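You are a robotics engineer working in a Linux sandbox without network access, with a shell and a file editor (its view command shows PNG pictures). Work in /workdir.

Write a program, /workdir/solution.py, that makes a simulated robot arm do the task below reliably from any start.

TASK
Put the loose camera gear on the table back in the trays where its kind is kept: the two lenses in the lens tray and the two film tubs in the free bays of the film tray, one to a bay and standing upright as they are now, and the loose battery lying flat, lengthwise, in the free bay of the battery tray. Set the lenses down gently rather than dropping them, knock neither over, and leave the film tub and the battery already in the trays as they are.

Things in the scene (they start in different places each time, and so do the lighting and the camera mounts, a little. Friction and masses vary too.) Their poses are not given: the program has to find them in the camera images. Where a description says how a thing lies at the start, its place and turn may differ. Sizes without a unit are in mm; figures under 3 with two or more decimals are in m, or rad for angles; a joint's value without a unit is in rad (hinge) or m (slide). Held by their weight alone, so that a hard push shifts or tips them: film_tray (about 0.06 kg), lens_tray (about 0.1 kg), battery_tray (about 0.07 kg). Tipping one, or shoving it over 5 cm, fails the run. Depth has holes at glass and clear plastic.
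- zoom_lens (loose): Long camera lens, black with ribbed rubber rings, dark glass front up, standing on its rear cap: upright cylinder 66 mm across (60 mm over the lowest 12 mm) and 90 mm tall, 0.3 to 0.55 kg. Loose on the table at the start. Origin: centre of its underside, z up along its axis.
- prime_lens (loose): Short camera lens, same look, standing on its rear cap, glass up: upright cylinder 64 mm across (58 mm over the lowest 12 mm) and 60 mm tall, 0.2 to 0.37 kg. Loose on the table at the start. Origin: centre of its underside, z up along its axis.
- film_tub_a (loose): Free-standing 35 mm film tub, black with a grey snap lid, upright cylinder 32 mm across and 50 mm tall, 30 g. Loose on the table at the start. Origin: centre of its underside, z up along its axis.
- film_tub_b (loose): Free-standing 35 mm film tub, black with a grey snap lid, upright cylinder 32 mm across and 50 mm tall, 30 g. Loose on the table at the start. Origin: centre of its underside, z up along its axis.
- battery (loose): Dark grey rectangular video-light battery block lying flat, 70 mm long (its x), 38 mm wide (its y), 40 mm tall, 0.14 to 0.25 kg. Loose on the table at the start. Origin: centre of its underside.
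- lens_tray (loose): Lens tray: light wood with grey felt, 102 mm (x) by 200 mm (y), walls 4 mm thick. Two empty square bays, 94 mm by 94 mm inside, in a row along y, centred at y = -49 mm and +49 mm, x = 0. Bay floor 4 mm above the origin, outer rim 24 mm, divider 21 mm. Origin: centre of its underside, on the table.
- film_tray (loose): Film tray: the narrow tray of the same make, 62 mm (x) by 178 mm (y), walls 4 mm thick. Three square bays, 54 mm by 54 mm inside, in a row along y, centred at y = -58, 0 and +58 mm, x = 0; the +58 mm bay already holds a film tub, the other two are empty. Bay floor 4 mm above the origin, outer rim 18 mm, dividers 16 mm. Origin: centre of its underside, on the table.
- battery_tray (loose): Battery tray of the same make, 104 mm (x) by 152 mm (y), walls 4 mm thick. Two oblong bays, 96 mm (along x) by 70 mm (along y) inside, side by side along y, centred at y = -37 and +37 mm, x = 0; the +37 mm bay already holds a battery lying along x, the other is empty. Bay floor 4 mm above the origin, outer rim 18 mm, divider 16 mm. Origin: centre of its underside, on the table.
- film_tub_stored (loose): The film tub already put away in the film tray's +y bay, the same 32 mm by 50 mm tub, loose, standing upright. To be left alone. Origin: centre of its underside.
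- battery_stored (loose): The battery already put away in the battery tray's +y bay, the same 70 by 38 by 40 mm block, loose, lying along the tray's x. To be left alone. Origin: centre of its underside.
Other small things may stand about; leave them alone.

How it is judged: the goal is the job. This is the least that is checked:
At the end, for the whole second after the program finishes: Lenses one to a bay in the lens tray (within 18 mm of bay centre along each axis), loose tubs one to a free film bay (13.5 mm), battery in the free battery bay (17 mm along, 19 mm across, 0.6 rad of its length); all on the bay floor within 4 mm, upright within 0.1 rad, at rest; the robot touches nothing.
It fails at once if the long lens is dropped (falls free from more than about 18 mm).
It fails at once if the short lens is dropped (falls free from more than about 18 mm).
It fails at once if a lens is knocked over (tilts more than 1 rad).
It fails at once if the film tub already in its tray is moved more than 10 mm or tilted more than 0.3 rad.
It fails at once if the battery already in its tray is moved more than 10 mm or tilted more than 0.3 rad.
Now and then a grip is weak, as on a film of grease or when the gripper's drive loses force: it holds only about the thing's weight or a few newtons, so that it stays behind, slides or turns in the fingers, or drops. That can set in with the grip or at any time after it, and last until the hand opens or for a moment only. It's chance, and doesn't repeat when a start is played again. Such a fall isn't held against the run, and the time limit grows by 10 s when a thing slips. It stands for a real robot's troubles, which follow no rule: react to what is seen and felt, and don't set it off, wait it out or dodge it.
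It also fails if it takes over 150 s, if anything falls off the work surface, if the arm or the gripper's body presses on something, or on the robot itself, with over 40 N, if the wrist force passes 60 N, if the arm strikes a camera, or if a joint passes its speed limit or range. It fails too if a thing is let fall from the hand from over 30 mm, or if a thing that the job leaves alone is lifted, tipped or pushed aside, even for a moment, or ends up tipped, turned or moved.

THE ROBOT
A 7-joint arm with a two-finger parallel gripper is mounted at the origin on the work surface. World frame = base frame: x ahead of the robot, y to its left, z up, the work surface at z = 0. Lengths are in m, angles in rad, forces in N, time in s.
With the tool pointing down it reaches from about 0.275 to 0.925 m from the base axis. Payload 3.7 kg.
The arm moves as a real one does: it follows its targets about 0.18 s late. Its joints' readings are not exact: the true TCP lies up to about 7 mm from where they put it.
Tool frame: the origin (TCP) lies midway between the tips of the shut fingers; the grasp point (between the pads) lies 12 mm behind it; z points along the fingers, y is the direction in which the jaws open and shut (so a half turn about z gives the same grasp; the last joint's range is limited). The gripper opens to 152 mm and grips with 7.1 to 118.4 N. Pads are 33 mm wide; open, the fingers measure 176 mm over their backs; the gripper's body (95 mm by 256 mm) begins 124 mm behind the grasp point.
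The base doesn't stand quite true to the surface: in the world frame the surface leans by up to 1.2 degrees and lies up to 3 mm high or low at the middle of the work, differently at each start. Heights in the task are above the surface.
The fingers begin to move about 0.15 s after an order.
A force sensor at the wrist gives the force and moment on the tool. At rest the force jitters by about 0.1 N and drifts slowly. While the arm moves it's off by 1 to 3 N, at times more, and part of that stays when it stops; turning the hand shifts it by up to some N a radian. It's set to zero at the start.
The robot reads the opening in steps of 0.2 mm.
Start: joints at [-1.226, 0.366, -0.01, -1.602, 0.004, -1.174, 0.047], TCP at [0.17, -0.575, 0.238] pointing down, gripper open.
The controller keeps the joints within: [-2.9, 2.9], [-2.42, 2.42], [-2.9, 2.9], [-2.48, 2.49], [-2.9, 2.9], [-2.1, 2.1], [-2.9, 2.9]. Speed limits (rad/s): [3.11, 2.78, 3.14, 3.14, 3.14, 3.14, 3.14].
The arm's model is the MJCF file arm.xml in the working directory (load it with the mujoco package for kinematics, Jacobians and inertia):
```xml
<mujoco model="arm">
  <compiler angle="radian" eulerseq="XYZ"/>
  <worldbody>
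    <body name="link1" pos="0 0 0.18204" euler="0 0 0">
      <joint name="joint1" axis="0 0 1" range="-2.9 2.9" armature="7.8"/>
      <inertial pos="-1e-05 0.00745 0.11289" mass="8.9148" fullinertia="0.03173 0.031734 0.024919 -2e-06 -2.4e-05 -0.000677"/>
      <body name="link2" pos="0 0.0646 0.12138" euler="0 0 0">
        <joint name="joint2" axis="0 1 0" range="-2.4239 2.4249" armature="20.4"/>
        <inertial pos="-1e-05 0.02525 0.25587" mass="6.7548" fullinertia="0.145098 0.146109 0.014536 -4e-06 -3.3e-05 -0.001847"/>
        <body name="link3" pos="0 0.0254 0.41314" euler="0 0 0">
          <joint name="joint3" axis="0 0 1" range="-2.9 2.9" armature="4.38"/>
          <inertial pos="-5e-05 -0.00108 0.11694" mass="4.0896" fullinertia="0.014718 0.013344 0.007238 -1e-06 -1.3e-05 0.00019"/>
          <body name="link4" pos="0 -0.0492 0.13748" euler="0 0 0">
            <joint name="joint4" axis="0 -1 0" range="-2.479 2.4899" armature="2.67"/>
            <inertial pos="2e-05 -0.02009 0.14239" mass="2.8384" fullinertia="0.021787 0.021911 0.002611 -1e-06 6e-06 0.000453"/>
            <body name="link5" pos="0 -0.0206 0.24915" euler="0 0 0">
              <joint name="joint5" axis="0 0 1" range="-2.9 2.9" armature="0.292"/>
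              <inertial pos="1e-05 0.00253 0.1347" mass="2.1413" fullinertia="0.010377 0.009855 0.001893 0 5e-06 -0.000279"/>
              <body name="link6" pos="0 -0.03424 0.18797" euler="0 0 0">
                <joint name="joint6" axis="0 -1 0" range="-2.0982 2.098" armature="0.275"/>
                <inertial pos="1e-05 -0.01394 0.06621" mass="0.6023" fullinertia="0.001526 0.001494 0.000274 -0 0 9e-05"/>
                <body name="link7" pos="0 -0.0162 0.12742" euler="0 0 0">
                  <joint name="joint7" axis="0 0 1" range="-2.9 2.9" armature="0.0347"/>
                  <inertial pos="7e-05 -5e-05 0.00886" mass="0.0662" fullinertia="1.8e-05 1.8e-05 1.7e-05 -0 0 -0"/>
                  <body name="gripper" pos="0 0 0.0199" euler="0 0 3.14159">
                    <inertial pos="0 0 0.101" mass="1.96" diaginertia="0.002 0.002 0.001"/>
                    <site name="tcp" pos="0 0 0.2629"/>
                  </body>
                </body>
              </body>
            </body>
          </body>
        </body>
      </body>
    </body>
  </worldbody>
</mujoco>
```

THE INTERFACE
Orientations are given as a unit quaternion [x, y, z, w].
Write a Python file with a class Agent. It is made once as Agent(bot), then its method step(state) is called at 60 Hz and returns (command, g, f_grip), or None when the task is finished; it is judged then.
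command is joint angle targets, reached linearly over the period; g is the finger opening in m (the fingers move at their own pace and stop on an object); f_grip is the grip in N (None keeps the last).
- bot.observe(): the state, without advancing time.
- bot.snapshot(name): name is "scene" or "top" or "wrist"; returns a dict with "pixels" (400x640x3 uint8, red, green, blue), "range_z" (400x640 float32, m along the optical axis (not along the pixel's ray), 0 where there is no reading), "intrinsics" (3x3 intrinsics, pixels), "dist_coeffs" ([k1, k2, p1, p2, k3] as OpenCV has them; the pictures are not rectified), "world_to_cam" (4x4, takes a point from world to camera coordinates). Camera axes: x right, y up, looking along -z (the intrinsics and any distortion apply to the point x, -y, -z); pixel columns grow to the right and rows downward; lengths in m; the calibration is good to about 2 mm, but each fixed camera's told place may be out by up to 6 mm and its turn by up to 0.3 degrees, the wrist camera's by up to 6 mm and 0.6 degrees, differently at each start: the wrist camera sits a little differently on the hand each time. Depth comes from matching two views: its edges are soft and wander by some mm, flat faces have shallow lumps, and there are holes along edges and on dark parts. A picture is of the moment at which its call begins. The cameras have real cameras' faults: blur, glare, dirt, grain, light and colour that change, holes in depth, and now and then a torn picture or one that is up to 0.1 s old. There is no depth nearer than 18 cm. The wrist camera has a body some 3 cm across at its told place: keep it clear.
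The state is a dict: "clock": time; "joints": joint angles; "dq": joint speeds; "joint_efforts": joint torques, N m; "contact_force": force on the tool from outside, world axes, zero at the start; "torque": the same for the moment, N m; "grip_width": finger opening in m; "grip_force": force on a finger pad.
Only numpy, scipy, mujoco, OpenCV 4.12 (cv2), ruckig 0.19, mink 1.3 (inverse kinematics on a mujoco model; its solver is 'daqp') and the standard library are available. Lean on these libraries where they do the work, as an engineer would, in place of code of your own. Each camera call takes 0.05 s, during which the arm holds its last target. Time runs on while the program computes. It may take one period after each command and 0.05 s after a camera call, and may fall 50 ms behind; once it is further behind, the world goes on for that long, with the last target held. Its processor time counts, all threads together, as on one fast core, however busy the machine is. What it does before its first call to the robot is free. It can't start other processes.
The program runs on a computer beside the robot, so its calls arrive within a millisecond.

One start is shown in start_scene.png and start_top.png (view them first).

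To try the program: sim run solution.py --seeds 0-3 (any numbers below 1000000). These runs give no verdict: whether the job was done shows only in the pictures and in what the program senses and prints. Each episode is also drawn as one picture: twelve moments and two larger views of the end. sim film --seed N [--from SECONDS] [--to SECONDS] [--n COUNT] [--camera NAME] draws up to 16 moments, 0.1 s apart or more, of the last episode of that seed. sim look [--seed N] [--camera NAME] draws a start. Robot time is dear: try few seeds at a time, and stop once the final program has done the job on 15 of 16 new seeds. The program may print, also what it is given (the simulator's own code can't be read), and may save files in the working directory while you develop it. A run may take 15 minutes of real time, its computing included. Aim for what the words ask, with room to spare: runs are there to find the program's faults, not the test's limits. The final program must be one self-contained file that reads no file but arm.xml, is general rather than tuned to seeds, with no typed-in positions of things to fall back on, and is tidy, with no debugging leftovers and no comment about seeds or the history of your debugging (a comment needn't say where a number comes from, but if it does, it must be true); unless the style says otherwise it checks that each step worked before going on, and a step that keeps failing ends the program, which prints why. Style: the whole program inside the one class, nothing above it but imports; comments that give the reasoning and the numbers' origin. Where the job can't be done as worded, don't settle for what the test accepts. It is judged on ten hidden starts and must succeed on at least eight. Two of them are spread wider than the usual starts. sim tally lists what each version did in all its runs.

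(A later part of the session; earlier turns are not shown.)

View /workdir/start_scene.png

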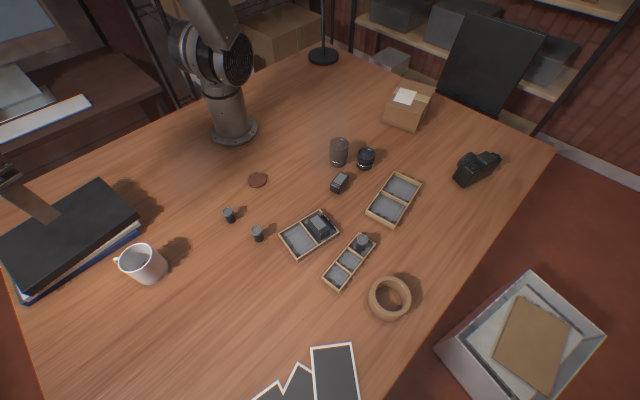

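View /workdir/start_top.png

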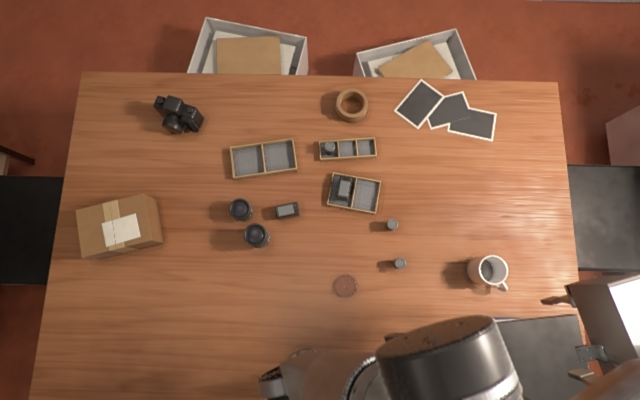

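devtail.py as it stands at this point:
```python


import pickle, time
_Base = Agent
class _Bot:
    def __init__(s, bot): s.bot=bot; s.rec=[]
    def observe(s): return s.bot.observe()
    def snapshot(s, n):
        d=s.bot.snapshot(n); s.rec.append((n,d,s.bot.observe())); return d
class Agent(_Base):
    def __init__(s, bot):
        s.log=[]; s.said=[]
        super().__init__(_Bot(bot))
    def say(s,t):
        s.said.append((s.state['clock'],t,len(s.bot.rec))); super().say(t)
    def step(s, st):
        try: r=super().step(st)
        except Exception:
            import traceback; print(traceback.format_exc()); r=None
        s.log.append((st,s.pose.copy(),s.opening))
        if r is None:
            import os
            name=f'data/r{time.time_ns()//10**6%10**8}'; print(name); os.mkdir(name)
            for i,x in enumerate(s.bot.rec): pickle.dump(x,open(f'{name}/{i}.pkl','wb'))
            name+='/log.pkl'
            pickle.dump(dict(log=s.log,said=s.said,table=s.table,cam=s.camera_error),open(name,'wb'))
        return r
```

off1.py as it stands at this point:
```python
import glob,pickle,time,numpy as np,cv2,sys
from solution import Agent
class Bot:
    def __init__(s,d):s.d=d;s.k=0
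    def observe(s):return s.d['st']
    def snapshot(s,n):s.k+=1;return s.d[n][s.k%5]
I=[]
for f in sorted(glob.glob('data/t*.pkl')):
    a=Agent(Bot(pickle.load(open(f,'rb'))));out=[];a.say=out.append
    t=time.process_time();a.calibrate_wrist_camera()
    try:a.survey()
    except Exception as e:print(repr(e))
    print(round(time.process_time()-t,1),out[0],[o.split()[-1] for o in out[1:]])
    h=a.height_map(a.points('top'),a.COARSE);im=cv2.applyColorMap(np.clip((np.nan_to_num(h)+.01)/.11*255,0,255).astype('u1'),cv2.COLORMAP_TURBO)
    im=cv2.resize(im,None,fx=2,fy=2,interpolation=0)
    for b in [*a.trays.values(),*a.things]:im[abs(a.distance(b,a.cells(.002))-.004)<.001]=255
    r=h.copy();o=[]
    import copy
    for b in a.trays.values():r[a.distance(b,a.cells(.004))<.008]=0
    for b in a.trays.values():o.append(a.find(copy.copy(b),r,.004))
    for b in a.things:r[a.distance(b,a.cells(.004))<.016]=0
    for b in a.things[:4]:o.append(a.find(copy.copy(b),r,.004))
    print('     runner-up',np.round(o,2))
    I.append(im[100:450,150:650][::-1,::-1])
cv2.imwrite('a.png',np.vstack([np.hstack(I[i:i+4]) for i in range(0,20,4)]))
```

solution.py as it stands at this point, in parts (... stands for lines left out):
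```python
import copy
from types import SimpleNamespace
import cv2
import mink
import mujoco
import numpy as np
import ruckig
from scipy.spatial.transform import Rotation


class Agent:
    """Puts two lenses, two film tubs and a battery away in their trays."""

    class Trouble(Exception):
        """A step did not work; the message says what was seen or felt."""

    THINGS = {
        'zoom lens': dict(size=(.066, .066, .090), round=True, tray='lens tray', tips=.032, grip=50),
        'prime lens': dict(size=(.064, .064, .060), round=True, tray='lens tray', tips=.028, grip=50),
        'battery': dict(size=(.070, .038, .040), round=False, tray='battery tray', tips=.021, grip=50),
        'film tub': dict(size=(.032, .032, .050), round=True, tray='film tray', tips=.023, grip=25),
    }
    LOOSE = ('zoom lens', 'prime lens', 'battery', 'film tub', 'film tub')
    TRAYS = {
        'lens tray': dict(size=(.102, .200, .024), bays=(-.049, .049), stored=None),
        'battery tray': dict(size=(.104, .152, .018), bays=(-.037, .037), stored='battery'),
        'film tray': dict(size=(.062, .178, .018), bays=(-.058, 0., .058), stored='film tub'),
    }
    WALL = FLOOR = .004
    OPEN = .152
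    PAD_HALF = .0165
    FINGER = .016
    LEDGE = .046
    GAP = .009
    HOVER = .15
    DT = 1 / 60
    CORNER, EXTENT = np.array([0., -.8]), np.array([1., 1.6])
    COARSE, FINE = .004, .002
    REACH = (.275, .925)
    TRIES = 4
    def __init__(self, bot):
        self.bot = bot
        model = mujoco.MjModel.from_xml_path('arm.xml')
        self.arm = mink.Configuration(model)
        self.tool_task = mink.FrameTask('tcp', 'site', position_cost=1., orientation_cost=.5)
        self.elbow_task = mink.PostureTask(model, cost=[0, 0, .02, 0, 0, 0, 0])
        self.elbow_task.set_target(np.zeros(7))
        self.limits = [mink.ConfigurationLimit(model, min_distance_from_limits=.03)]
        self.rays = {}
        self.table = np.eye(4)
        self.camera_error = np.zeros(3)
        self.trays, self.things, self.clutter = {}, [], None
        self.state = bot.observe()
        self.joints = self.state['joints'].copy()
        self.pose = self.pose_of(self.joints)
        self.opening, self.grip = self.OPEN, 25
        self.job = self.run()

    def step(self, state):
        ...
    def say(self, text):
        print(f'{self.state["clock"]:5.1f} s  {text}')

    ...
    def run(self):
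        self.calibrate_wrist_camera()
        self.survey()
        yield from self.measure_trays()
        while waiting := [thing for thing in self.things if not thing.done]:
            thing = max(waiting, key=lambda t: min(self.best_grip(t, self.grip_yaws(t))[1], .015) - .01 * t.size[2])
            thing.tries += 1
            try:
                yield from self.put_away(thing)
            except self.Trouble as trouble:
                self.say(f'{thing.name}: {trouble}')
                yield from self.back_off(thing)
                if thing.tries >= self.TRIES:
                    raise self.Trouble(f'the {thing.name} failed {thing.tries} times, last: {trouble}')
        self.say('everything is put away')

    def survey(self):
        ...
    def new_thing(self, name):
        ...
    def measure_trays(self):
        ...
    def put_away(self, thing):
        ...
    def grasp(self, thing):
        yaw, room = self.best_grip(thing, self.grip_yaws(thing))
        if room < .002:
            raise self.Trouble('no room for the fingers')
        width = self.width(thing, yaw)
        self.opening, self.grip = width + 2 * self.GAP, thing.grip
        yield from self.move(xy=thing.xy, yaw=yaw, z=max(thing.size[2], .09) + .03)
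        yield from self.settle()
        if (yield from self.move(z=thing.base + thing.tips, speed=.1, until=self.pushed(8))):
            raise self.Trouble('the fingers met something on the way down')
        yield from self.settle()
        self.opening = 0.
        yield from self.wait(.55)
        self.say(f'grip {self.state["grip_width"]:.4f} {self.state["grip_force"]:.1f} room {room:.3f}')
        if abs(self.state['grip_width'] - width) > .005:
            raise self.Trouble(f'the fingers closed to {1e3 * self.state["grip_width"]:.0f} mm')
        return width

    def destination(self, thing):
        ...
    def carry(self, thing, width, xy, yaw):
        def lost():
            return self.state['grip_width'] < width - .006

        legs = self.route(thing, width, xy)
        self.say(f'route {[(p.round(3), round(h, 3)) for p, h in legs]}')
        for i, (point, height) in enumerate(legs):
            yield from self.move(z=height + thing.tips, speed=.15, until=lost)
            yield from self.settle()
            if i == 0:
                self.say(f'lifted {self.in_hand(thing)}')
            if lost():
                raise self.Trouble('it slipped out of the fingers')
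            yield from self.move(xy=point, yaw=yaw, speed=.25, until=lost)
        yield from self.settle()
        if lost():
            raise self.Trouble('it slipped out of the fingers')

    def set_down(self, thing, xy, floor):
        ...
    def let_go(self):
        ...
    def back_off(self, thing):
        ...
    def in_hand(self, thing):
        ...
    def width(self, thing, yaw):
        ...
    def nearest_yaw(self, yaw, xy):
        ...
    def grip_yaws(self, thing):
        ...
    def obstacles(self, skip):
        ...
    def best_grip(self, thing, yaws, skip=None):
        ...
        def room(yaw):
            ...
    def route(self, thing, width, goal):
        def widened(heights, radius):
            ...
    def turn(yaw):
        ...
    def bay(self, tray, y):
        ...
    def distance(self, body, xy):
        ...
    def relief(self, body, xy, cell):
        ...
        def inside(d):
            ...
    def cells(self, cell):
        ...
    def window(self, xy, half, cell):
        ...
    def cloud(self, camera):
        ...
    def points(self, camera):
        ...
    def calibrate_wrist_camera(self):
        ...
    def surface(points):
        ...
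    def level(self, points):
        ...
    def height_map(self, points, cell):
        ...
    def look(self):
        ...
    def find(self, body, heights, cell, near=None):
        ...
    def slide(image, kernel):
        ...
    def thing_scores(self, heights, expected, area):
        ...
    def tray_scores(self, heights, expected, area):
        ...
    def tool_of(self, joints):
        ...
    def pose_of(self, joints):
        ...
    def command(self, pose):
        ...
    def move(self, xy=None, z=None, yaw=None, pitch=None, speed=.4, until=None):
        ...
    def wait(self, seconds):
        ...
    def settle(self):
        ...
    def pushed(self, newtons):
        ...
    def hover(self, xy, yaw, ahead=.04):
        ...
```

```bash
cd /workdir; cp solution.py v1.py; cat > solution.py <<'E'
import copy
from types import SimpleNamespace

import cv2
import mink
import mujoco
import numpy as np
import ruckig
from scipy.spatial.transform import Rotation


class Agent:
    """Puts two lenses, two film tubs and a battery away in their trays.

    Everything is found by its shape in depth, which unlike colour does not change with the light.
    The top camera gives the rough layout. The wrist camera, calibrated against the fingers, then
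    measures each tray and thing from just above it, where the arm's own position error is the same
    for looking as for gripping and so cancels. Things are carried low, to keep any fall short, and
    are watched between the fingers on the way.

    The job is a generator that yields once per control period. Places are in the table frame (the
    base frame, levelled to the surface). A hand pose is x, y, z, yaw, pitch, roll of the TCP, with
    all angles zero for a hand that points down with its camera on the +x side.
    """

    class Trouble(Exception):
        """A step did not work; the message says what was seen or felt."""

    # Sizes are from the task. 'tips' is how far above the thing's underside the fingertips hold it:
    # as low as leaves them 7 mm or more over its tray's rim, so that it has far to slide before it
    # falls. 'grip' is about ten times the heaviest lens's weight, and half that for the thin tubs.
    THINGS = {
        'long lens': dict(size=(.066, .066, .090), round=True, tray='lens tray', tips=.030, grip=50),
        'short lens': dict(size=(.064, .064, .060), round=True, tray='lens tray', tips=.028, grip=50),
        'battery': dict(size=(.070, .038, .040), round=False, tray='battery tray', tips=.021, grip=50),
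        'film tub': dict(size=(.032, .032, .050), round=True, tray='film tray', tips=.022, grip=25),
    }
    LOOSE = ('long lens', 'short lens', 'battery', 'film tub', 'film tub')
    # 'bays' are the bay centres along the tray's y; the last one holds what is already 'stored'.
    TRAYS = {
        'lens tray': dict(size=(.102, .200, .024), bays=(-.049, .049), stored=None),
        'battery tray': dict(size=(.104, .152, .018), bays=(-.037, .037), stored='battery'),
        'film tray': dict(size=(.062, .178, .018), bays=(-.058, 0., .058), stored='film tub'),
    }
    WALL = FLOOR = .004
    TALL = .028  # Higher than any rim, lower than the top of any thing.

    OPEN = .152
    PAD_HALF = .0165
    FINGER = .016  # A finger's thickness: 12 mm by the data sheet, but it widens above the pad.
    LEDGE = .046  # From the fingertips to the pads' upper ends, as the wrist camera measures it.
    GAP = .009  # Left between an open finger and the thing: several times the measuring error.
    HOVER = .15  # Fingertip height for looking and empty travel; the clutter stands up to 0.11 m.
    CLEARANCE = .015  # Under a carried thing; the hand strays up to 6 mm from its path at speed.
    REACH = (.275, .925)
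    SPEED_LIMITS = (3.11, 2.78, 3.14, 3.14, 3.14, 3.14, 3.14)
    DT = 1 / 60
    TRIES = 4

    # Height maps cover all the arm reaches ahead of it, with cells a little larger than a pixel of
    # the top camera (3 mm) or of the hovering wrist camera (1 mm).
    CORNER, EXTENT = np.array([0., -.8]), np.array([1., 1.6])
    COARSE, FINE = .004, .002

    def __init__(self, bot):
        self.bot = bot
        model = mujoco.MjModel.from_xml_path('arm.xml')
        self.arm = mink.Configuration(model)
        self.tool_task = mink.FrameTask('tcp', 'site', position_cost=1., orientation_cost=.5)
        # The spare degree of freedom is spent on keeping joint 3 at zero, and so the elbow up.
        self.elbow_task = mink.PostureTask(model, cost=[0, 0, .02, 0, 0, 0, 0])
        self.elbow_task.set_target(np.zeros(7))
        speeds = {model.joint(i).name: .75 * limit for i, limit in enumerate(self.SPEED_LIMITS)}
        self.limits = [mink.ConfigurationLimit(model, min_distance_from_limits=.03),
                       mink.VelocityLimit(model, speeds)]
        self.centres = {
            cell: self.CORNER + cell * (np.moveaxis(np.indices(np.round(self.EXTENT / cell).astype(int)), 0, -1) + .5)
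            for cell in (self.COARSE, self.FINE)}
        self.rays = {}
        self.camera_error = np.zeros(3)
        self.table = np.eye(4)
        self.trays = {name: self.new_body(name) for name in self.TRAYS}
        self.things = [self.new_body(name) for name in self.LOOSE]
        self.clutter = None
        self.hold = None
        self.state = bot.observe()
        self.joints = self.state['joints'].copy()
        self.pose = self.pose_of(self.joints)
        self.home = self.pose.copy()
        self.opening, self.grip = self.OPEN, None
        self.job = self.run()

    def step(self, state):
        self.state = state
        try:
            next(self.job)
        except StopIteration:
            return None
        except self.Trouble as trouble:
            self.say(f'giving up: {trouble}')
            return None
        return self.joints, self.opening, self.grip

    def say(self, text):
        print(f'{self.state["clock"]:5.1f} s  {text}')

    # ---------------------------------------------------------------- the job

    def run(self):
        self.calibrate_wrist_camera()
        self.survey()
        yield from self.measure_trays()
        while waiting := [thing for thing in self.things if not thing.done]:
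            thing = max(waiting, key=self.priority)
            if thing.tries == self.TRIES:
                raise self.Trouble(f'the {thing.name} is still not in its bay after {self.TRIES} tries')
            thing.tries += 1
            try:
                yield from self.sight(thing)
                yield from self.grasp(thing)
                yield from self.deliver(thing)
            except self.Trouble as trouble:
                self.say(f'{thing.name}: {trouble}')
                if self.hold:
                    yield from self.lay_aside(thing)
            yield from self.let_go()
            # Any tray the thing ended in or near may have been nudged, along with what is in it.
            for tray in self.trays.values():
                if self.distance(tray, thing.xy) < .06:
                    yield from self.inspect(tray, self.pose[3])
        self.say('everything is put away')

    def priority(self, thing):
        """What can be gripped with room to spare goes first, which frees its neighbours; then the
        shortest, so that little has to be carried past a tall thing in a tray."""
        room = self.best_grip(thing, self.grip_yaws(thing))[1]
        return min(room, .012) - .01 * thing.size[2]

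    def survey(self):
        """Finds all roughly with the top camera. What is left over is clutter to keep away from."""
        heights = self.overview()
        for body in [*self.trays.values(), *self.things]:
            self.spot(body, heights)
        for tray in self.trays.values():
            if tray.stored:
                self.things.append(self.stored_in(tray))
        self.map_clutter(heights)

    def map_clutter(self, heights):
        # Under 7 mm is the surface's own lumps in depth; over 0.2 m is the arm.
        rest = np.nan_to_num(self.without(heights, self.COARSE, self.bodies(), .016))
        rest[(rest < .007) | (rest > .2)] = 0
        self.clutter = cv2.medianBlur(rest, 3)

    def measure_trays(self):
        """Measures the trays closely, and shifts the top camera's layout to agree with them."""
        shifts = []
        for tray in sorted(self.trays.values(), key=lambda t: t.xy[1]):
            yaw = self.nearest_yaw(tray.yaw, tray.xy)
            if not shifts:
                yield from self.hover(tray.xy, yaw, ahead=.065)
                self.level_table()
            rough = tray.xy
            yield from self.inspect(tray, yaw)
            shifts.append(tray.xy - rough)
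        shift = np.median(shifts, axis=0)
        for thing in self.things:
            if not thing.done:
                thing.xy = thing.xy + shift
        self.clutter = np.roll(self.clutter, np.round(shift / self.COARSE).astype(int), axis=(0, 1))

    def sight(self, body, yaw=None):
        """Measures a tray or thing from close above, and returns that view. If it is not there, the
        arm goes out of the way and the top camera looks for it elsewhere."""
        is_tray = body.name in self.TRAYS
        for _ in range(4):
            expected = body.xy
            if is_tray:
                yield from self.hover(body.xy, self.nearest_yaw(yaw, body.xy), ahead=.065)
            else:
                yield from self.hover(body.xy, self.best_grip(body, self.grip_yaws(body))[0], ahead=.04)
            view = self.look()
            if not self.measure(body, view, near=.07):
                self.say(f'the {body.name} is not where it was expected')
                body.not_at.append(expected)
                yield from self.hover(self.home[:2], self.home[3], z=self.home[2])
                self.spot(body, self.overview())
            elif np.linalg.norm(body.xy - expected) < .025:  # Further off, it was seen too obliquely.
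                body.not_at.clear()
                return view
        raise self.Trouble(f'cannot get a good look at the {body.name}')

    def inspect(self, tray, yaw):
        """Measures a tray and checks that what should be in it is well seated."""
        view = yield from self.sight(tray, yaw)
        for thing in self.things:
            if thing.stored:
                if thing.tray == tray.name:
                    thing.xy = self.bay(tray, tray.bays[-1])
                    self.measure(thing, view, near=.016)
            elif thing.tray == tray.name and self.distance(tray, thing.xy) < 0:
                was_done = thing.done
                thing.done = self.measure(thing, view, near=.025) and self.seated(thing, tray, report=not was_done)

    def seated(self, thing, tray, report):
        """8 mm and 0.2 rad keep every kind clear of its bay's walls, and are well inside what the
        task allows. A thing that rests on a wall stands at least 5 mm high or leans over 0.1 rad."""
        off = min(np.linalg.norm(thing.xy - self.bay(tray, y)) for y in tray.bays)
        askew = 0. if thing.round else np.arcsin(abs(np.sin(thing.yaw - tray.yaw)))
        good = off < .008 and askew < .2 and abs(thing.base - self.FLOOR) < .0035 and thing.lean < .08
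        if report or not good:
            self.say(f'{thing.name} {"is in its bay" if good else "is badly seated"}: {1e3 * off:.1f} mm off centre, '
                     f'{1e3 * (thing.base - self.FLOOR):+.1f} mm off the floor, leaning {thing.lean:.2f} rad, '
                     f'turned {askew:.2f} rad')
        return good

    def grasp(self, thing):
        yaw, room = self.best_grip(thing, self.grip_yaws(thing))
        if room < .002:
            raise self.Trouble('no room for the fingers')
        width, length = self.span(thing, yaw)
        self.opening, self.grip = width + 2 * self.GAP, thing.grip
        # Line up while still above the tallest neighbour, then go straight down.
        yield from self.move(xy=thing.xy, z=self.HOVER - .02, yaw=yaw)
        yield from self.settle()
        if (yield from self.move(z=thing.ground + thing.base + thing.tips, speed=.1, until=self.pushed(6))):
            raise self.Trouble('the fingers met something on the way down')
        yield from self.settle()
        self.opening = 0.
        yield from self.wait(.55)  # 0.15 s until the fingers start, and time for the force to build.
        if abs(self.state['grip_width'] - width) > .005:
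            raise self.Trouble(f'the fingers closed to {1e3 * self.state["grip_width"]:.0f} mm')
        # 'foot' is the centre of the thing's underside and 'tilt' its lean towards the camera, both
        # in the tool frame; 'turn' is its yaw relative to the hand.
        self.hold = SimpleNamespace(width=self.state['grip_width'], length=length, turn=thing.yaw - yaw,
                                    foot=np.array([0., 0., thing.tips]), tilt=0., slipped=False)

    def deliver(self, thing):
        tray = self.trays[thing.tray]
        # Inner bays fill first, so that no thing has to be lowered between two others.
        bays = [self.bay(tray, y) for y in tray.bays[::-1]]
        free = [xy for xy in bays if all(np.linalg.norm(t.xy - xy) > .025 for t in self.things if t is not thing)]
        if not free:
            raise self.Trouble('no bay is free')
        goal = copy.copy(thing)
        goal.xy = min(free, key=lambda xy: np.linalg.norm(xy - thing.xy) > .03)
        goal.yaw, goal.base, goal.ground = tray.yaw, self.FLOOR, tray.ground
        yaws = self.grip_yaws(goal) if thing.round else [self.nearest_yaw(tray.yaw - self.hold.turn, goal.xy)]
        yield from self.carry(thing, goal, self.best_grip(goal, yaws, ignore=thing)[0], regrip=True)
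        yield from self.set_down(thing, goal)

    def lay_aside(self, thing):
        """Stands the held thing on the nearest free piece of table, so that it can be gripped anew."""
        try:
            window = self.window(thing.xy, .2, self.COARSE)
            spots = self.centres[self.COARSE][window][self.headroom(thing)[window] == 0]
            spots = spots[self.within_reach(spots)]
            if not len(spots):
                raise self.Trouble('no free place to put it down')
            goal = copy.copy(thing)
            goal.xy, goal.base = spots[np.linalg.norm(spots - thing.xy, axis=1).argmin()], 0.
            if np.linalg.norm(goal.xy - thing.xy) > self.COARSE:
                yield from self.carry(thing, goal, self.pose[3], regrip=False)
            yield from self.set_down(thing, goal)
        except self.Trouble as trouble:
            self.say(f'{thing.name}: {trouble}')

    def carry(self, thing, goal, yaw, regrip):
        """Takes the held thing to above the goal. The hand stops whenever the thing moves in it.
        Over free table the carry then ends, for a fresh grip; over a tray or anything else there is
        nowhere to put it, so the hand rises by as much as it slid and goes on."""
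        headroom = self.headroom(thing)
        # The surface's height is only known at the two ends, so take the higher.
        ground = max(thing.ground, goal.ground)
        for xy, height in self.route(headroom, thing.xy, goal.xy):
            # Slower over the trays, which a slipping thing could catch and shove before the hand stops.
            speed = .25 if np.linalg.norm(xy - thing.xy) > .2 else .15
            for _ in range(8):
                stopped = yield from self.move(z=ground + height + self.CLEARANCE + self.hold.foot[2],
                                               speed=.15, until=self.slipping(thing))
                if not stopped:
                    yield from self.settle()
                    stopped = self.check_hold(thing) or (
                        yield from self.move(xy=xy, yaw=yaw, speed=speed, until=self.slipping(thing)))
                if stopped:
                    yield from self.settle()
                self.check_hold(thing)
                if regrip and self.hold.slipped and headroom[self.cell_of(thing.xy, self.COARSE)] == 0:
                    raise self.Trouble('putting it down for a fresh grip')
                if not stopped:
                    break
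            else:
                raise self.Trouble('it keeps moving in the fingers')
        yield from self.settle()

    def set_down(self, thing, goal):
        """Lowers the held thing, upright, until the wrist feels it land."""
        self.check_hold(thing)
        floor = goal.ground + goal.base
        foot = self.orientation([self.pose[3], -self.hold.tilt, 0]) @ self.hold.foot
        xy, rest = goal.xy - foot[:2], floor - foot[2]
        if np.linalg.norm(xy - self.pose[:2]) > .003 or self.hold.tilt:
            yield from self.move(xy=xy, z=max(rest, self.pose[2]), pitch=-self.hold.tilt, speed=.05)
            yield from self.settle()
        if not (yield from self.move(xy=xy, z=rest + .004, speed=.05, until=self.pushed(4))):
            yield from self.settle()
            # The arm goes on for 0.18 s after the touch: at this speed that is only a millimetre.
            yield from self.move(z=rest - .005, speed=.006, until=self.pushed(2))
        yield from self.move(z=self.pose_of(self.state['joints'])[2] + .0003)
        self.check_hold(thing)
        if self.foot()[2] > floor + .006:
            raise self.Trouble('it landed on something')
        thing.base, thing.ground = goal.base, goal.ground
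        self.hold = None

    def let_go(self):
        self.hold = None
        if self.opening == 0:
            self.opening = min(self.state['grip_width'] + 2 * self.GAP, self.OPEN)
            yield from self.wait(.45)
        yield from self.move(z=max(self.HOVER, self.pose[2]), speed=.25)
        self.opening = self.OPEN

    # ---------------------------------------------------------------- the thing in the hand

    def foot(self):
        pose = self.pose_of(self.state['joints'])
        return pose[:3] + self.orientation(pose[3:]) @ self.hold.foot

    def fingers_empty(self):
        return self.state['grip_width'] < self.hold.width - .008

    def slipping(self, thing):
        """A test for moves. It takes a picture five times a second: each holds the arm up for 0.05 s."""
        due = self.state['clock'] + .2

        def test():
            nonlocal due
            if self.fingers_empty():
                return True
            if self.state['clock'] < due:
                return False
            due = self.state['clock'] + .2
            return self.has_moved(self.see_hold(thing, frames=1))
        return test

    def has_moved(self, seen):
        """The limits are about twice the scatter of what see_hold gives for a firm grip."""
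        return seen is None or np.abs(seen[0] - self.hold.foot).max() > .005 or abs(seen[1] - self.hold.tilt) > .15

    def check_hold(self, thing):
        """Brings the held thing's place up to date, and tells whether it has moved in the fingers."""
        thing.xy, thing.yaw = self.foot()[:2], self.pose[3] + self.hold.turn
        if not self.fingers_empty() and not self.has_moved(self.see_hold(thing, frames=1)):
            return False
        seen = self.see_hold(thing, frames=3)
        if self.fingers_empty() or seen is None:
            self.opening = self.hold.width + 2 * self.GAP
            self.hold = None
            raise self.Trouble('it slipped out of the fingers')
        if not self.has_moved(seen):
            return False
        self.hold.foot, self.hold.tilt = seen
        self.hold.slipped = True
        self.say(f'{thing.name} moved in the fingers: {1e3 * (seen[0][2] - thing.tips):.0f} mm down, '
                 f'{1e3 * seen[0][0]:.0f} mm along, {seen[1]:.2f} rad')
        return True

    def see_hold(self, thing, frames):
        """The held thing's foot and tilt, from its top face in a thin slice midway between the
        fingers, or None if that is not in sight. The pads let it move only in that slice's plane."""
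        cloud, valid = self.cloud('wrist', frames)
        x, y, z = np.moveaxis(cloud, -1, 0)
        half = self.hold.length / 2
        points = cloud[valid & (abs(y) < .004) & (abs(x) < half + .016) & (z < .004)][:, ::2]
        if len(points) < 150:  # A tub's lid, the smallest top, gives about 600.
            return None
        # The top is the 6 mm band (a lens's glass is that uneven) that holds the most points.
        best = None
        for tilt in np.linspace(-.7, .7, 29):
            up = points @ (np.sin(tilt), -np.cos(tilt))
            levels = np.sort(up)
            counts = np.searchsorted(levels, levels + .006) - np.arange(len(levels))
            if best is None or counts.max() > best.sum():
                best = (up >= levels[counts.argmax()]) & (up < levels[counts.argmax()] + .006)
        tilt = np.arctan(np.polyfit(*points[best].T, 1)[0])
        # A domed glass, partly hidden by the hand, fakes a small tilt.
        tilt = tilt if abs(tilt) > .1 else 0.
        up, along = np.array([np.sin(tilt), -np.cos(tilt)]), np.array([np.cos(tilt), np.sin(tilt)])
        top = np.percentile(points[best] @ up, 90)
        front = np.percentile(points[abs(points @ up - top) < .007] @ along, 99)
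        foot = (top - thing.size[2]) * up + (front - half) * along
        return np.array([foot[0], 0., foot[1]]), tilt

    # ---------------------------------------------------------------- planning

    def bodies(self):
        return [body for body in [*self.trays.values(), *self.things] if body.xy is not None]

    def obstacles(self, ignore):
        heights = self.clutter.copy()
        for body in self.bodies():
            if body is not ignore:
                window = self.window(body.xy, .13, self.COARSE)
                relief = self.relief(body, self.centres[self.COARSE][window], self.COARSE)
                heights[window] = np.maximum(heights[window], relief)
        return heights

    def span(self, thing, yaw):
        """The thing's size between the jaws and along the pads, for a hand at this yaw."""
        endwise = not thing.round and abs(np.sin(yaw - thing.yaw)) > .7
        return thing.size[:2] if endwise else thing.size[1::-1]

    def nearest_yaw(self, yaw, xy):
        """Of the equal grips half a turn apart, the nearest that keeps joint 7 well inside its range."""
        options = yaw + np.pi * np.arange(-4, 5)
        options = options[abs(options - np.arctan2(xy[1], xy[0])) < 2.1]
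        return options[abs(options - self.pose[3]).argmin()]

    def grip_yaws(self, thing):
        turns = np.arange(0, np.pi, np.pi / 24) if thing.round else thing.yaw + np.array([0, np.pi / 2])
        return [self.nearest_yaw(turn, thing.xy) for turn in turns]

    def best_grip(self, thing, yaws, ignore=None):
        """The best of the yaws, and the room it leaves around the open hand. Room beyond 25 mm is
        worth nothing more; then a narrow grip and a short turn decide."""
        window = self.window(thing.xy, .16, self.COARSE)
        heights = self.obstacles(ignore or thing)[window]
        tips = thing.base + thing.tips
        in_way = heights > tips - .004
        spots, heights = self.centres[self.COARSE][window][in_way] - thing.xy, heights[in_way]

        def room(yaw):
            fingers = (self.PAD_HALF, self.span(thing, yaw)[0] / 2 + self.GAP + self.FINGER)
            # From 0.1 m up come the finger slides and the gripper's 95 by 256 mm body.
            half = np.where(heights[:, None] > tips + .1, (.048, .128), fingers)
            return np.linalg.norm(np.maximum(abs(spots @ self.turn(yaw)) - half, 0), axis=1).min(initial=1.)

        return max(((yaw, room(yaw)) for yaw in yaws),
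                   key=lambda g: min(g[1], .025) - .15 * self.span(thing, g[0])[0] - .002 * abs(g[0] - self.pose[3]))

    def headroom(self, thing):
        """For each cell, how high the held thing's underside has to be for it and the fingers to
        pass there at any yaw, with 12 mm to the side for errors of the map and the path."""
        heights = self.obstacles(thing)

        def widened(radius):
            n = 2 * int(np.ceil((radius + .012) / self.COARSE)) + 1
            return cv2.dilate(heights, cv2.getStructuringElement(cv2.MORPH_ELLIPSE, (n, n)))

        radius = thing.size[0] / 2 if thing.round else np.hypot(*thing.size[:2]) / 2
        fingers = np.hypot(self.hold.width / 2 + self.FINGER, self.PAD_HALF)
        return np.maximum(widened(radius), widened(fingers) - thing.tips)

    def within_reach(self, xy):
        radius = np.linalg.norm(xy, axis=-1)
        return (radius > self.REACH[0] + .04) & (radius < self.REACH[1] - .08)

    def route(self, headroom, start, goal):
        """One or two straight legs, as (end, height). Distance travelled 25 mm up counts double, and
        a stop counts as 0.2 m, so a long way is mostly made just above the table, round things."""
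        vias = self.centres[self.COARSE][self.window((start + goal) / 2, .3, self.COARSE)][::6, ::6]
        vias = np.vstack([goal, vias.reshape(-1, 2)])
        cost, heights = .2 * (np.arange(len(vias)) > 0), []
        for end in (start, goal):
            line = end + np.linspace(0, 1, 80)[:, None, None] * (vias - end)
            heights.append(headroom[self.cell_of(line, self.COARSE)].max(axis=0))
            cost += np.linalg.norm(vias - end, axis=1) * (1 + 40 * heights[-1]) + 4 * heights[-1]
            cost += 100 * (~self.within_reach(line)).mean(axis=0) * np.linalg.norm(vias - end, axis=1)
        best = cost.argmin()
        return [(vias[best], heights[0][best]), (goal, heights[1][best])][:2 if best else 1]

    # ---------------------------------------------------------------- shapes

    def new_body(self, name):
        """A tray or thing. 'ground' is the z of the surface under it, 'base' its own height above
        that, and 'not_at' the places where it has been looked for in vain."""
        spec = dict(round=False, stored=None) | (self.TRAYS.get(name) or self.THINGS[name])
        return SimpleNamespace(name=name, xy=None, yaw=0., ground=0., base=0., lean=0., not_at=[],
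                               done=False, tries=0, **spec)

    def stored_in(self, tray):
        thing = self.new_body(tray.stored)
        thing.xy, thing.yaw, thing.base = self.bay(tray, tray.bays[-1]), tray.yaw, self.FLOOR
        thing.stored = thing.done = True
        return thing

    @staticmethod
    def turn(yaw):
        return np.array([[np.cos(yaw), -np.sin(yaw)], [np.sin(yaw), np.cos(yaw)]])

    def bay(self, tray, y):
        return tray.xy + self.turn(tray.yaw) @ (0, y)

    def distance(self, body, xy):
        """From the body's outline; negative inside."""
        local = (xy - body.xy) @ self.turn(body.yaw)
        if body.round:
            return np.linalg.norm(local, axis=-1) - body.size[0] / 2
        return (abs(local) - np.array(body.size[:2]) / 2).max(axis=-1)

    def relief(self, body, xy, cell):
        """The body's height over cells centred at xy, in proportion where an edge cuts a cell."""
        def inside(distance):
            return np.clip(.5 - distance / cell, 0, 1)

        outline = self.distance(body, xy)
        if body.name in self.THINGS:
            return (body.base + body.size[2]) * inside(outline)
        y = (xy - body.xy) @ self.turn(body.yaw)[:, 1]
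        to_bay = -outline - self.WALL
        for a, b in zip(body.bays, body.bays[1:]):
            to_bay = np.minimum(to_bay, abs(y - (a + b) / 2) - self.WALL / 2)
        walls = np.maximum(inside(outline) + inside(to_bay) - 1, 0)
        heights = self.FLOOR * inside(outline) + (body.size[2] - self.FLOOR) * walls
        return np.maximum(heights, self.relief(self.stored_in(body), xy, cell)) if body.stored else heights

    # ---------------------------------------------------------------- finding shapes in height maps

    def cell_of(self, xy, cell):
        return tuple(np.moveaxis(np.floor((xy - self.CORNER) / cell).astype(int), -1, 0))

    def window(self, xy, half, cell):
        low, high = (np.maximum(self.cell_of(xy + d, cell), 0) for d in (-half, half))
        return slice(low[0], high[0] + 1), slice(low[1], high[1] + 1)

    def without(self, heights, cell, bodies, margin):
        """The map with these bodies blanked out, so that they cannot be taken for another."""
        heights = heights.copy()
        for body in bodies:
            window = self.window(body.xy, .14, cell)
            heights[window][self.distance(body, self.centres[cell][window]) < margin] = np.nan
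        return heights

    def spot(self, body, heights):
        """Looks for the body all over the top camera's map, except where others are known to be."""
        others = [other for other in self.bodies() if other is not body]
        if body.name in self.TRAYS:
            others = [other for other in others if other.name in self.TRAYS]
        elif body.tries:  # Once handled, it may have ended up in a tray.
            others = [other for other in others if other.name in self.THINGS]
        heights = self.without(heights, self.COARSE, others, .008)
        for xy in body.not_at:
            heights[self.window(xy, .02, self.COARSE)] = np.nan
        score, xy, yaw = self.match(body, heights, self.COARSE)
        if score < .4:
            raise self.Trouble(f'the top camera cannot find the {body.name}')
        body.xy, body.yaw = xy, yaw

    def measure(self, body, view, near):
        """Updates the body from a wrist view, if it is there within `near` of its expected place."""
        others = [thing for thing in self.things if thing is not body and body.name in self.THINGS]
        heights = self.without(view.heights, self.FINE, others, .004)
        score, xy, yaw = self.match(body, heights, self.FINE, near)
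        if score < (.7 if body.name in self.TRAYS else .78):
            return False
        body.xy, body.yaw, body.ground = xy, yaw, view.plane @ (*xy, 1)
        if body.name in self.THINGS:
            window = self.window(xy, .05, self.FINE)
            cells, heights = self.centres[self.FINE][window], view.heights[window]
            top = (self.distance(body, cells) < -.003) & (heights > self.TALL)
            design = np.c_[cells[top] - xy, np.ones(top.sum())]
            slope = np.linalg.lstsq(design, heights[top], rcond=None)[0][:2]
            body.lean = np.arctan(np.linalg.norm(slope))
            # Lids and lens fronts are sunk inside a rim, hence a high percentile for the top.
            body.base = np.percentile(heights[top] - design[:, :2] @ slope, 90) - body.size[2]
        return True

    def match(self, body, heights, cell, near=None):
        """Slides the body's relief over the map, at each yaw; gives the best score, place and yaw."""
        is_tray = body.name in self.TRAYS
        half = int((np.hypot(*body.size[:2]) / 2 + .012) / cell)
        if body.round:
            yaws = [0.]
        elif is_tray and near:
            yaws = body.yaw + np.radians(np.arange(-12, 12.1, 1.5))
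        else:
            yaws = np.radians(np.arange(0, 360 if is_tray and body.stored else 180, 2 if near else 5))
        window = self.window(body.xy, near + half * cell, cell) if near else np.s_[0:, 0:]
        offsets = cell * (np.moveaxis(np.indices((2 * half + 1,) * 2), 0, -1) - half)
        model = copy.copy(body)
        model.xy = np.zeros(2)
        best = (-np.inf, None, None)
        for yaw in yaws:
            model.yaw = yaw
            # Depth edges are soft by about a cell. The area takes in 10 mm of the surroundings.
            expected = cv2.GaussianBlur(self.relief(model, offsets, cell), (0, 0), 1.3)
            area = self.distance(model, offsets) < .010
            scores = (self.tray_scores if is_tray else self.thing_scores)(heights[window], expected, area)
            if scores.max() > best[0]:
                best = (scores.max(), scores, yaw)
        score, scores, yaw = best
        # The centre of the peak's cap gives the place to a fraction of a cell.
        i, j = np.unravel_index(scores.argmax(), scores.shape)
        cap = np.s_[max(i - 3, 0):i + 4, max(j - 3, 0):j + 4]
        weights = np.maximum(scores[cap] - (score - .03), 0)
        places = self.centres[cell][window][half:-half, half:-half][cap]
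        return score, np.tensordot(weights, places, 2) / weights.sum(), yaw

    @staticmethod
    def slide(image, kernel):
        return cv2.matchTemplate(image.astype('f4'), kernel.astype('f4'), cv2.TM_CCORR)

    def thing_scores(self, heights, expected, area):
        """One minus the relative squared error in height. Up to 40% of the thing may be unseen."""
        expected = expected * area
        measured = np.nan_to_num(heights).clip(0, expected.max() + .03)
        energy = self.slide(~np.isnan(heights), expected ** 2)
        explained = 2 * self.slide(measured, expected) - self.slide(measured ** 2, area)
        return explained / np.maximum(energy, .6 * (expected ** 2).sum())

    def tray_scores(self, heights, expected, area):
        """Correlation with the pattern of walls, which blur makes look lower than they are. Tall
        things are left out of it, or they would drown the walls. The score is cut where the floor is
        not raised like a tray's, or where the bay of the stored thing is empty."""
        stored, halo = (expected > self.TALL).astype('u1'), np.ones((5, 5))
        seen = ~np.isnan(heights) & (cv2.dilate((heights > self.TALL).astype('u1'), halo) == 0)
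        area = area & (cv2.dilate(stored, halo) == 0)
        measured, level = np.where(seen, heights, 0), expected[area].mean()
        pattern = (expected - level) * area
        count = np.maximum(self.slide(seen, area), 1)
        mean = self.slide(measured, area) / count
        covariance = self.slide(measured, pattern) - mean * self.slide(seen, pattern)
        variance = np.maximum(self.slide(measured ** 2, area) - count * mean ** 2, count * .002 ** 2)
        energy = np.maximum(self.slide(seen, pattern ** 2), .6 * (pattern ** 2).sum())
        scores = covariance / np.sqrt(variance * energy) * np.clip(mean / level, 0, 1)
        if stored.any():
            scores *= np.minimum(self.slide(~(heights < self.TALL), stored) / (.5 * stored.sum()), 1)
        return scores

    # ---------------------------------------------------------------- cameras

    def cloud(self, camera, frames=3):
        """Points and their validity per pixel: in the tool frame for the wrist camera, else in the
        base frame. The median of three pictures gets rid of a torn one and of stray holes."""
        shots = [self.bot.snapshot(camera) for _ in range(frames)]
        depth, shot = np.sort([shot['range_z'] for shot in shots], axis=0)[frames // 2], shots[0]
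        if camera not in self.rays:
            pixels = np.indices(depth.shape[::-1], float).T.reshape(-1, 1, 2)
            x, y = cv2.undistortPoints(pixels, shot['intrinsics'], np.array(shot['dist_coeffs']))[:, 0].T
            self.rays[camera] = np.stack([x, -y, -np.ones_like(x)], -1).reshape(*depth.shape, 3).astype('f4')
            self.mounts[camera] = np.linalg.inv(shot['world_to_cam'])
            if camera == 'wrist':
                self.mounts[camera] = np.linalg.inv(self.tool_of(self.state['joints'])) @ self.mounts[camera]
        return cv2.transform(self.rays[camera] * depth[..., None], self.mounts[camera][:3]), depth > 0

    def calibrate_wrist_camera(self):
        """Corrects the camera's told place by how far the open pads appear from where they must be:
        their inner faces give y, their front edges x, and the ledges at their upper ends z."""
        cloud, valid = self.cloud('wrist')
        cloud = cloud[valid & (abs(cloud[..., 0]) < .03) & (cloud[..., 2] < 0)]
        half, errors = self.state['grip_width'] / 2, []
        for side in (-1, 1):
            x, y, z = (cloud[abs(cloud[:, 1] - side * half) < .025] * (1, side, 1)).T
            pad = (z > -.036) & (z < -.018)
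            if pad.sum() < 200:
                continue
            face = np.median(y[pad & (abs(x) < .006)])
            front = np.median(x[pad & (y > face + .002) & (y < face + .008)])
            behind_face = (y > face + .0005) & (y < face + .0035) & (abs(x - front + self.PAD_HALF) < .01)
            counts, edges = np.histogram(z[behind_face], bins=50, range=(-.06, -.035))
            ledge = edges[np.convolve(counts, np.hanning(7), 'same').argmax()]
            errors.append((front - self.PAD_HALF, side * (face - half), ledge + self.LEDGE))
        # 6 mm of place and 0.6 degrees of turn cannot add up to more than 12 mm at the pads.
        errors = [error for error in errors if np.all(np.abs(error) < .012)]
        if not errors:
            raise self.Trouble('the wrist camera does not see the fingers where they should be')
        self.mounts['wrist'][:3, 3] -= np.mean(errors, axis=0)

    def points(self, camera):
        """What the camera sees, in the table frame, without the hand."""
        cloud, valid = self.cloud(camera)
        frame = np.linalg.inv(self.table)
        if camera == 'wrist':
            # Holes lie at the camera itself, so large ones count as hand too and get the same margin.
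            hand = cv2.morphologyEx((cloud[..., 2] < .01).astype('u1'), cv2.MORPH_OPEN, np.ones((7, 7)))
            valid &= cv2.dilate(hand, np.ones((11, 11))) == 0
            frame = frame @ self.tool_of(self.state['joints'])
        return cv2.transform(cloud, frame[:3])[valid]

    def surface(self, points):
        """The table top as z = a x + b y + c, fitted to an ever narrower band of points."""
        points = points[::7]
        points = points[abs(points[:, 2]) < .035]  # As far as its lean and the cameras' errors move it.
        if len(points) < 500:
            raise self.Trouble('the camera does not see the table')
        design, near = np.c_[points[:, :2], np.ones(len(points))], slice(None)
        for band in (.012, .006, .004, .003, .002, .002):
            plane = np.linalg.lstsq(design[near], points[near, 2], rcond=None)[0]
            near = abs(points[:, 2] - design @ plane) < band
        return plane

    def level_table(self):
        """Turns the table frame onto the surface, so that the hand stands square to the things."""
        a, b, c = self.surface(self.points('wrist'))
        self.table[:3, :3], self.table[2, 3] = Rotation.from_rotvec([b, -a, 0]).as_matrix(), c
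        self.pose = self.pose_of(self.joints)

    def height_map(self, camera, cell):
        """The highest point per cell above the surface as this view has it; NaN where none is seen."""
        points = self.points(camera)
        plane = self.surface(points)
        heights = points[:, 2] - points[:, :2] @ plane[:2] - plane[2]
        grid = np.full(self.centres[cell].shape[:2], -np.inf)
        i, j = self.cell_of(points[:, :2], cell)
        keep = (i >= 0) & (i < grid.shape[0]) & (j >= 0) & (j < grid.shape[1]) & (heights > -.02)
        np.maximum.at(grid.ravel(), i[keep] * grid.shape[1] + j[keep], heights[keep])
        return SimpleNamespace(heights=np.where(np.isinf(grid), np.nan, grid).astype('f4'), plane=plane)

    def overview(self):
        return self.height_map('top', self.COARSE).heights

    def look(self):
        return self.height_map('wrist', self.FINE)

    # ---------------------------------------------------------------- moving

    @staticmethod
    def orientation(angles):
        return Rotation.from_euler('ZYX', angles).as_matrix() * (1, -1, -1)

    def tool_of(self, joints):
        self.arm.update(joints)
        return self.arm.get_transform_frame_to_world('tcp', 'site').as_matrix()

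    def pose_of(self, joints):
        tool = np.linalg.inv(self.table) @ self.tool_of(joints)
        return np.r_[tool[:3, 3], Rotation.from_matrix(tool[:3, :3] * (1, -1, -1)).as_euler('ZYX')]

    def command(self, pose):
        tool = np.eye(4)
        tool[:3, :3], tool[:3, 3] = self.orientation(pose[3:]), pose[:3]
        self.tool_task.set_target(mink.SE3.from_matrix(self.table @ tool))
        self.arm.update(self.joints)
        speeds = mink.solve_ik(self.arm, [self.tool_task, self.elbow_task], self.DT, 'daqp', 1e-6, limits=self.limits)
        self.joints, self.pose = self.arm.integrate(speeds, self.DT), pose

    def move(self, xy=None, z=None, yaw=None, pitch=None, speed=.4, until=None, arc=False):
        """Moves the hand smoothly: straight, or with `arc` round the base so as never to cut in
        towards it. Brakes as soon as `until` holds, and returns whether it did."""
        start, goal = self.pose.copy(), self.pose.copy()
        for index, value in ((slice(2), xy), (2, z), (3, yaw), (4, pitch), (5, 0.)):
            if value is not None:
                goal[index] = value
        scale = np.ones(6)
        if arc:
            for pose in (start, goal):
                pose[:2] = np.hypot(*pose[:2]), np.arctan2(pose[1], pose[0])
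            scale[1] = 1 / max(start[0], goal[0])
        planner, now, after = ruckig.Ruckig(6, self.DT), ruckig.InputParameter(6), ruckig.OutputParameter(6)
        now.current_position, now.target_position = start, goal
        now.max_velocity = scale * (speed, speed, speed, 1.4, .6, .6)
        now.max_acceleration = scale * (1., 1., 1., 4., 2., 2.)  # A tenth of g hardly loads the grip.
        now.max_jerk = 6 * np.array(now.max_acceleration)
        now.synchronization = ruckig.Synchronization.Phase
        stopped, result = False, ruckig.Result.Working
        while result == ruckig.Result.Working:
            result = planner.update(now, after)
            after.pass_to_input(now)
            pose = np.array(after.new_position)
            if arc:
                pose[:2] = self.turn(pose[1]) @ (pose[0], 0)
            self.command(pose)
            yield
            if until and not stopped and until():
                stopped, result = True, ruckig.Result.Working
                now.control_interface = ruckig.ControlInterface.Velocity
                now.max_acceleration = 2 * np.array(now.max_acceleration)
                now.max_jerk = 6 * np.array(now.max_jerk)
        if np.linalg.norm(self.pose_of(self.joints)[:3] - self.pose[:3]) > .004:
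            self.pose = self.pose_of(self.joints)
            raise self.Trouble('the arm cannot reach there')
        return stopped

    def wait(self, seconds):
        for _ in range(round(seconds / self.DT)):
            yield

    def settle(self):
        """Waits, for a second at most, until the lagging arm has caught up and is still."""
        for _ in range(60):
            yield
            if abs(self.state['dq']).max() < .012 and abs(self.state['joints'] - self.joints).max() < .004:
                break

    def pushed(self, newtons):
        """A test for downward moves. It counts from the present reading, as the sensor drifts."""
        before = self.state['contact_force'][2]
        return lambda: self.state['contact_force'][2] - before > newtons

    def hover(self, xy, yaw, ahead=0., z=HOVER):
        """Goes to where xy lies `ahead` of the fingers, in the part of the picture they leave clear."""
        yield from self.move(xy=xy - self.turn(yaw) @ (ahead, 0), z=z, yaw=yaw, pitch=0., arc=True)
        yield from self.settle()
E
python - <<'E'
s=open('/workdir/solution.py').read()
s=s.replace("""        self.rays = {}
        self.camera_error = np.zeros(3)
""","""        self.rays, self.mounts = {}, {}
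""")
open('/workdir/solution.py','w').write(s)
s=open('/workdir/devtail.py').read()
s=s.replace("cam=s.camera_error","mount=s.mounts['wrist']")
open('/workdir/devtail.py','w').write(s)
E
cat > off1.py <<'E'
import glob,pickle,time,numpy as np,cv2,sys,copy
from solution import Agent
class Bot:
    def __init__(s,d):s.d=d;s.k=0
    def observe(s):return s.d['st']
    def snapshot(s,n):s.k+=1;return s.d[n][s.k%5]
for f in sorted(glob.glob('data/t*.pkl')):
    a=Agent(Bot(pickle.load(open(f,'rb'))));sc=[];m0=a.match
    def m(*x):
        r=m0(*x);sc.append(r[0]);return r
    a.match=m
    t=time.process_time();a.calibrate_wrist_camera();a.survey();t=time.process_time()-t
    h=a.without(a.overview(),.004,a.trays.values(),.008);o=[m0(b,h,.004)[0] for b in a.trays.values()]
    h=a.without(h,.004,a.things,.008);o+=[m0(b,h,.004)[0] for b in a.things[:4]]
    c=a.centres[.004];print(round(t,1),((np.array([.075,.0117,-.2437])-a.mounts['wrist'][:3,3])*1e3).round(1),np.round(sc,2),np.round(o,2),a.clutter[a.within_reach(c)].max())
E
python off1.py
cat > off3.py <<'E'
import glob,pickle,time,numpy as np
from types import SimpleNamespace as N
from solution import Agent
np.set_printoptions(precision=1,suppress=True)
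class Bot:
    def observe(s):return s.st
    def snapshot(s,n):return s.q.pop(0)
for r in sorted(glob.glob('data/r*'))[:4]:
    L=pickle.load(open(r+'/log.pkl','rb'));get=lambda i:pickle.load(open(f'{r}/{i}.pkl','rb'))
    b=Bot();b.st=get(0)[2];b.q=[get(i)[1] for i in range(3)];a=Agent(b);a.calibrate_wrist_camera();a.table=L['table']
    names=[t.split(' placed')[0].replace('zoom','long').replace('prime','short') for _,t,_ in L['said'] if 'placed' in t];k=0;line=''
    for t,txt,n in L['said']:
        if txt.startswith(('held','lifted')):
            th=a.new_body(names[k]);a.hold=N(length=th.size[0]);b.q=[get(n-1)[1]];t0=time.process_time();f,ti=a.see_hold(th,1);line+=f' {f[::2]*1e3} {ti:.2f}'
        if 'placed' in txt:
            print(names[k],line,round(time.process_time()-t0,3));k+=1;line=''
E
python off3.py
```

```text
2.7 [-6.5  1.8  0.5] [0.65 0.73 0.74 0.94 0.97 0.95 0.88 0.87] [0.33 0.42 0.45 0.78 0.62 0.67 0.62] 0.110535994
2.6 [-4.7 -3.6 -1.5] [0.72 0.68 0.68 0.94 0.95 0.95 0.91 0.83] [0.42 0.49 0.51 0.79 0.61 0.73 0.69] 0.09383018
2.6 [-2.4  0.6 -2.7] [0.69 0.66 0.61 0.94 0.94 0.92 0.9  0.89] [0.39 0.44 0.42 0.76 0.61 0.72 0.7 ] 0.10906513
2.6 [-5.7  1.8 -1.7] [0.63 0.69 0.69 0.94 0.97 0.96 0.93 0.87] [0.41 0.53 0.52 0.78 0.61 0.71 0.65] 0.100215726
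2.5 [2.6 1.6 1.5] [0.69 0.71 0.73 0.96 0.94 0.94 0.86 0.82] [0.43 0.55 0.44 0.75 0.62 0.76 0.59] 0.12980032
2.5 [-1.7  0.8  4.8] [0.74 0.64 0.7  0.91 0.94 0.93 0.94 0.87] [0.36 0.47 0.45 0.75 0.58 0.69 0.63] 0.094614804
2.5 [-3.   2.3 -4.2] [0.71 0.58 0.7  0.93 0.92 0.94 0.9  0.84] [0.47 0.45 0.5  0.79 0.64 0.69 0.67] 0.094734035
2.5 [-3.3 -0.8 -1.2] [0.7  0.66 0.7  0.95 0.95 0.94 0.88 0.87] [0.36 0.46 0.44 0.76 0.6  0.65 0.6 ] 0.10593109
2.8 [-3.8 -1.1 -2. ] [0.71 0.68 0.5  0.93 0.93 0.97 0.93 0.88] [0.48 0.53 0.53 0.78 0.62 0.74 0.6 ] 0.09619406
2.4 [-2.   3.1 -2. ] [0.66 0.72 0.57 0.92 0.94 0.93 0.94 0.93] [0.38 0.49 0.45 0.76 0.64 0.66 0.61] 0.0997933
2.5 [-5.3 -3.6  2.8] [0.66 0.68 0.75 0.92 0.96 0.92 0.92 0.7 ] [0.37 0.46 0.4  0.79 0.6  0.72 0.62] 0.09598868
2.6 [-6.8  3.   1.3] [0.74 0.7  0.73 0.95 0.91 0.96 0.91 0.82] [0.34 0.38 0.34 0.76 0.59 0.68 0.59] 0.102291405
2.5 [-0.6 -0.2 -3.7] [0.65 0.7  0.65 0.95 0.92 0.95 0.86 0.86] [0.35 0.48 0.36 0.78 0.62 0.69 0.62] 0.101291224
2.7 [-1.4  3.8 -3.5] [0.69 0.75 0.69 0.95 0.96 0.94 0.93 0.78] [0.37 0.47 0.47 0.77 0.63 0.67 0.6 ] 0.09492737
2.7 [-4.4  1.6 -1.7] [0.69 0.63 0.66 0.96 0.94 0.94 0.96 0.93] [0.37 0.49 0.45 0.81 0.57 0.68 0.63] 0.11014559
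2.7 [-2.2 -4.9 -4.2] [0.73 0.66 0.71 0.93 0.95 0.93 0.96 0.92] [0.37 0.42 0.46 0.77 0.59 0.75 0.59] 0.09536173
2.7 [-6.2 -0.5 -2.2] [0.7  0.69 0.75 0.94 0.95 0.94 0.91 0.84] [0.39 0.5  0.42 0.77 0.65 0.72 0.58] 0.09834787
2.7 [ 0.6 -0.3 -3.2] [0.69 0.63 0.77 0.93 0.95 0.95 0.83 0.81] [0.34 0.49 0.36 0.77 0.61 0.73 0.61] 0.09647262
2.6 [-5.4  1.4 -4.7] [0.65 0.63 0.67 0.93 0.93 0.94 0.86 0.79] [0.41 0.47 0.51 0.76 0.6  0.69 0.61] 0.09546444
4.0 [-3.  -2.6  0.3] [0.73 0.67 0.71 0.96 0.95 0.94 0.96 0.92] [0.39 0.5  0.56 0.78 0.59 0.71 0.62] 0.10679505
battery  [ 1.4 20.5] 0.00 [ 1.2 20.5] 0.00 [ 1.1 20.5] 0.00 0.015
film tub  [-0.3 24.5] 0.00 [-0.6 24.6] 0.00 [-0.6 24.6] 0.00 0.012
film tub  [-1.  25.8] 0.00 [-1.2 26. ] 0.00 [-1. 26.] 0.00 0.012
short lens  [ 0.2 31.6] 0.00 [-0.2 31.6] 0.00 [-0.  31.7] 0.00 0.013
long lens  [-0.2 33.5] 0.00 [-0.2 33.6] 0.00 [-0.4 33.7] 0.00 0.014
battery  [ 0.6 19.3] 0.00 [ 0.1 19.3] 0.00 [ 0.6 19.4] 0.00 0.014
film tub  [-0.6 23.9] 0.00 [ 0.2 24. ] 0.00 [ 0. 24.] 0.00 0.012
film tub  [ 0.2 24. ] 0.00 [-0.2 23.9] 0.00 [-0.2 24. ] 0.00 0.012
short lens  [-0.7 30.9] 0.00 [ 0.3 30.9] 0.00 [-0.3 31. ] 0.00 0.014
long lens  [-1.2 32. ] 0.00 [-1.1 35.1] 0.00 [-0.6 35.1] 0.00 0.015
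battery  [-0.  20.3] 0.00 [-0.1 20.2] 0.00 [-0.6 20.3] 0.00 0.015
film tub  [ 0.3 22.3] 0.00 [ 0.4 22.4] 0.00 [ 0.5 22.4] 0.00 0.012
film tub  [-0.1 25.9] 0.00 [ 0.1 25.9] 0.00 [ 0.6 25.8] 0.00 0.013
short lens  [ 0.1 28.2] 0.00 [ 0.9 29.7] 0.00 [ 1.1 29.6] 0.00 0.015
long lens  [ 1.  32.3] 0.00 [ 0.9 32.2] 0.00 [ 0.9 32.2] 0.00 0.016
battery  [-0.6 22. ] 0.00 [-0.3 22.2] 0.00 [-0.3 22.1] 0.00 0.014
film tub  [ 0.1 24.5] 0.00 [ 0.3 24.6] 0.00 [ 0.3 24.6] 0.00 0.009
film tub  [ 0.8 28.5] 0.00 [ 0.8 28.5] 0.00 [ 0.7 28.8] 0.00 0.011
short lens  [ 0.3 31.6] 0.00 [ 0.5 31.6] 0.00 [-0.1 31.7] 0.00 0.013
long lens  [ 0.2 32.3] 0.00 [ 0.1 32.4] 0.00 [ 0.1 32.4] 0.00 0.014
```

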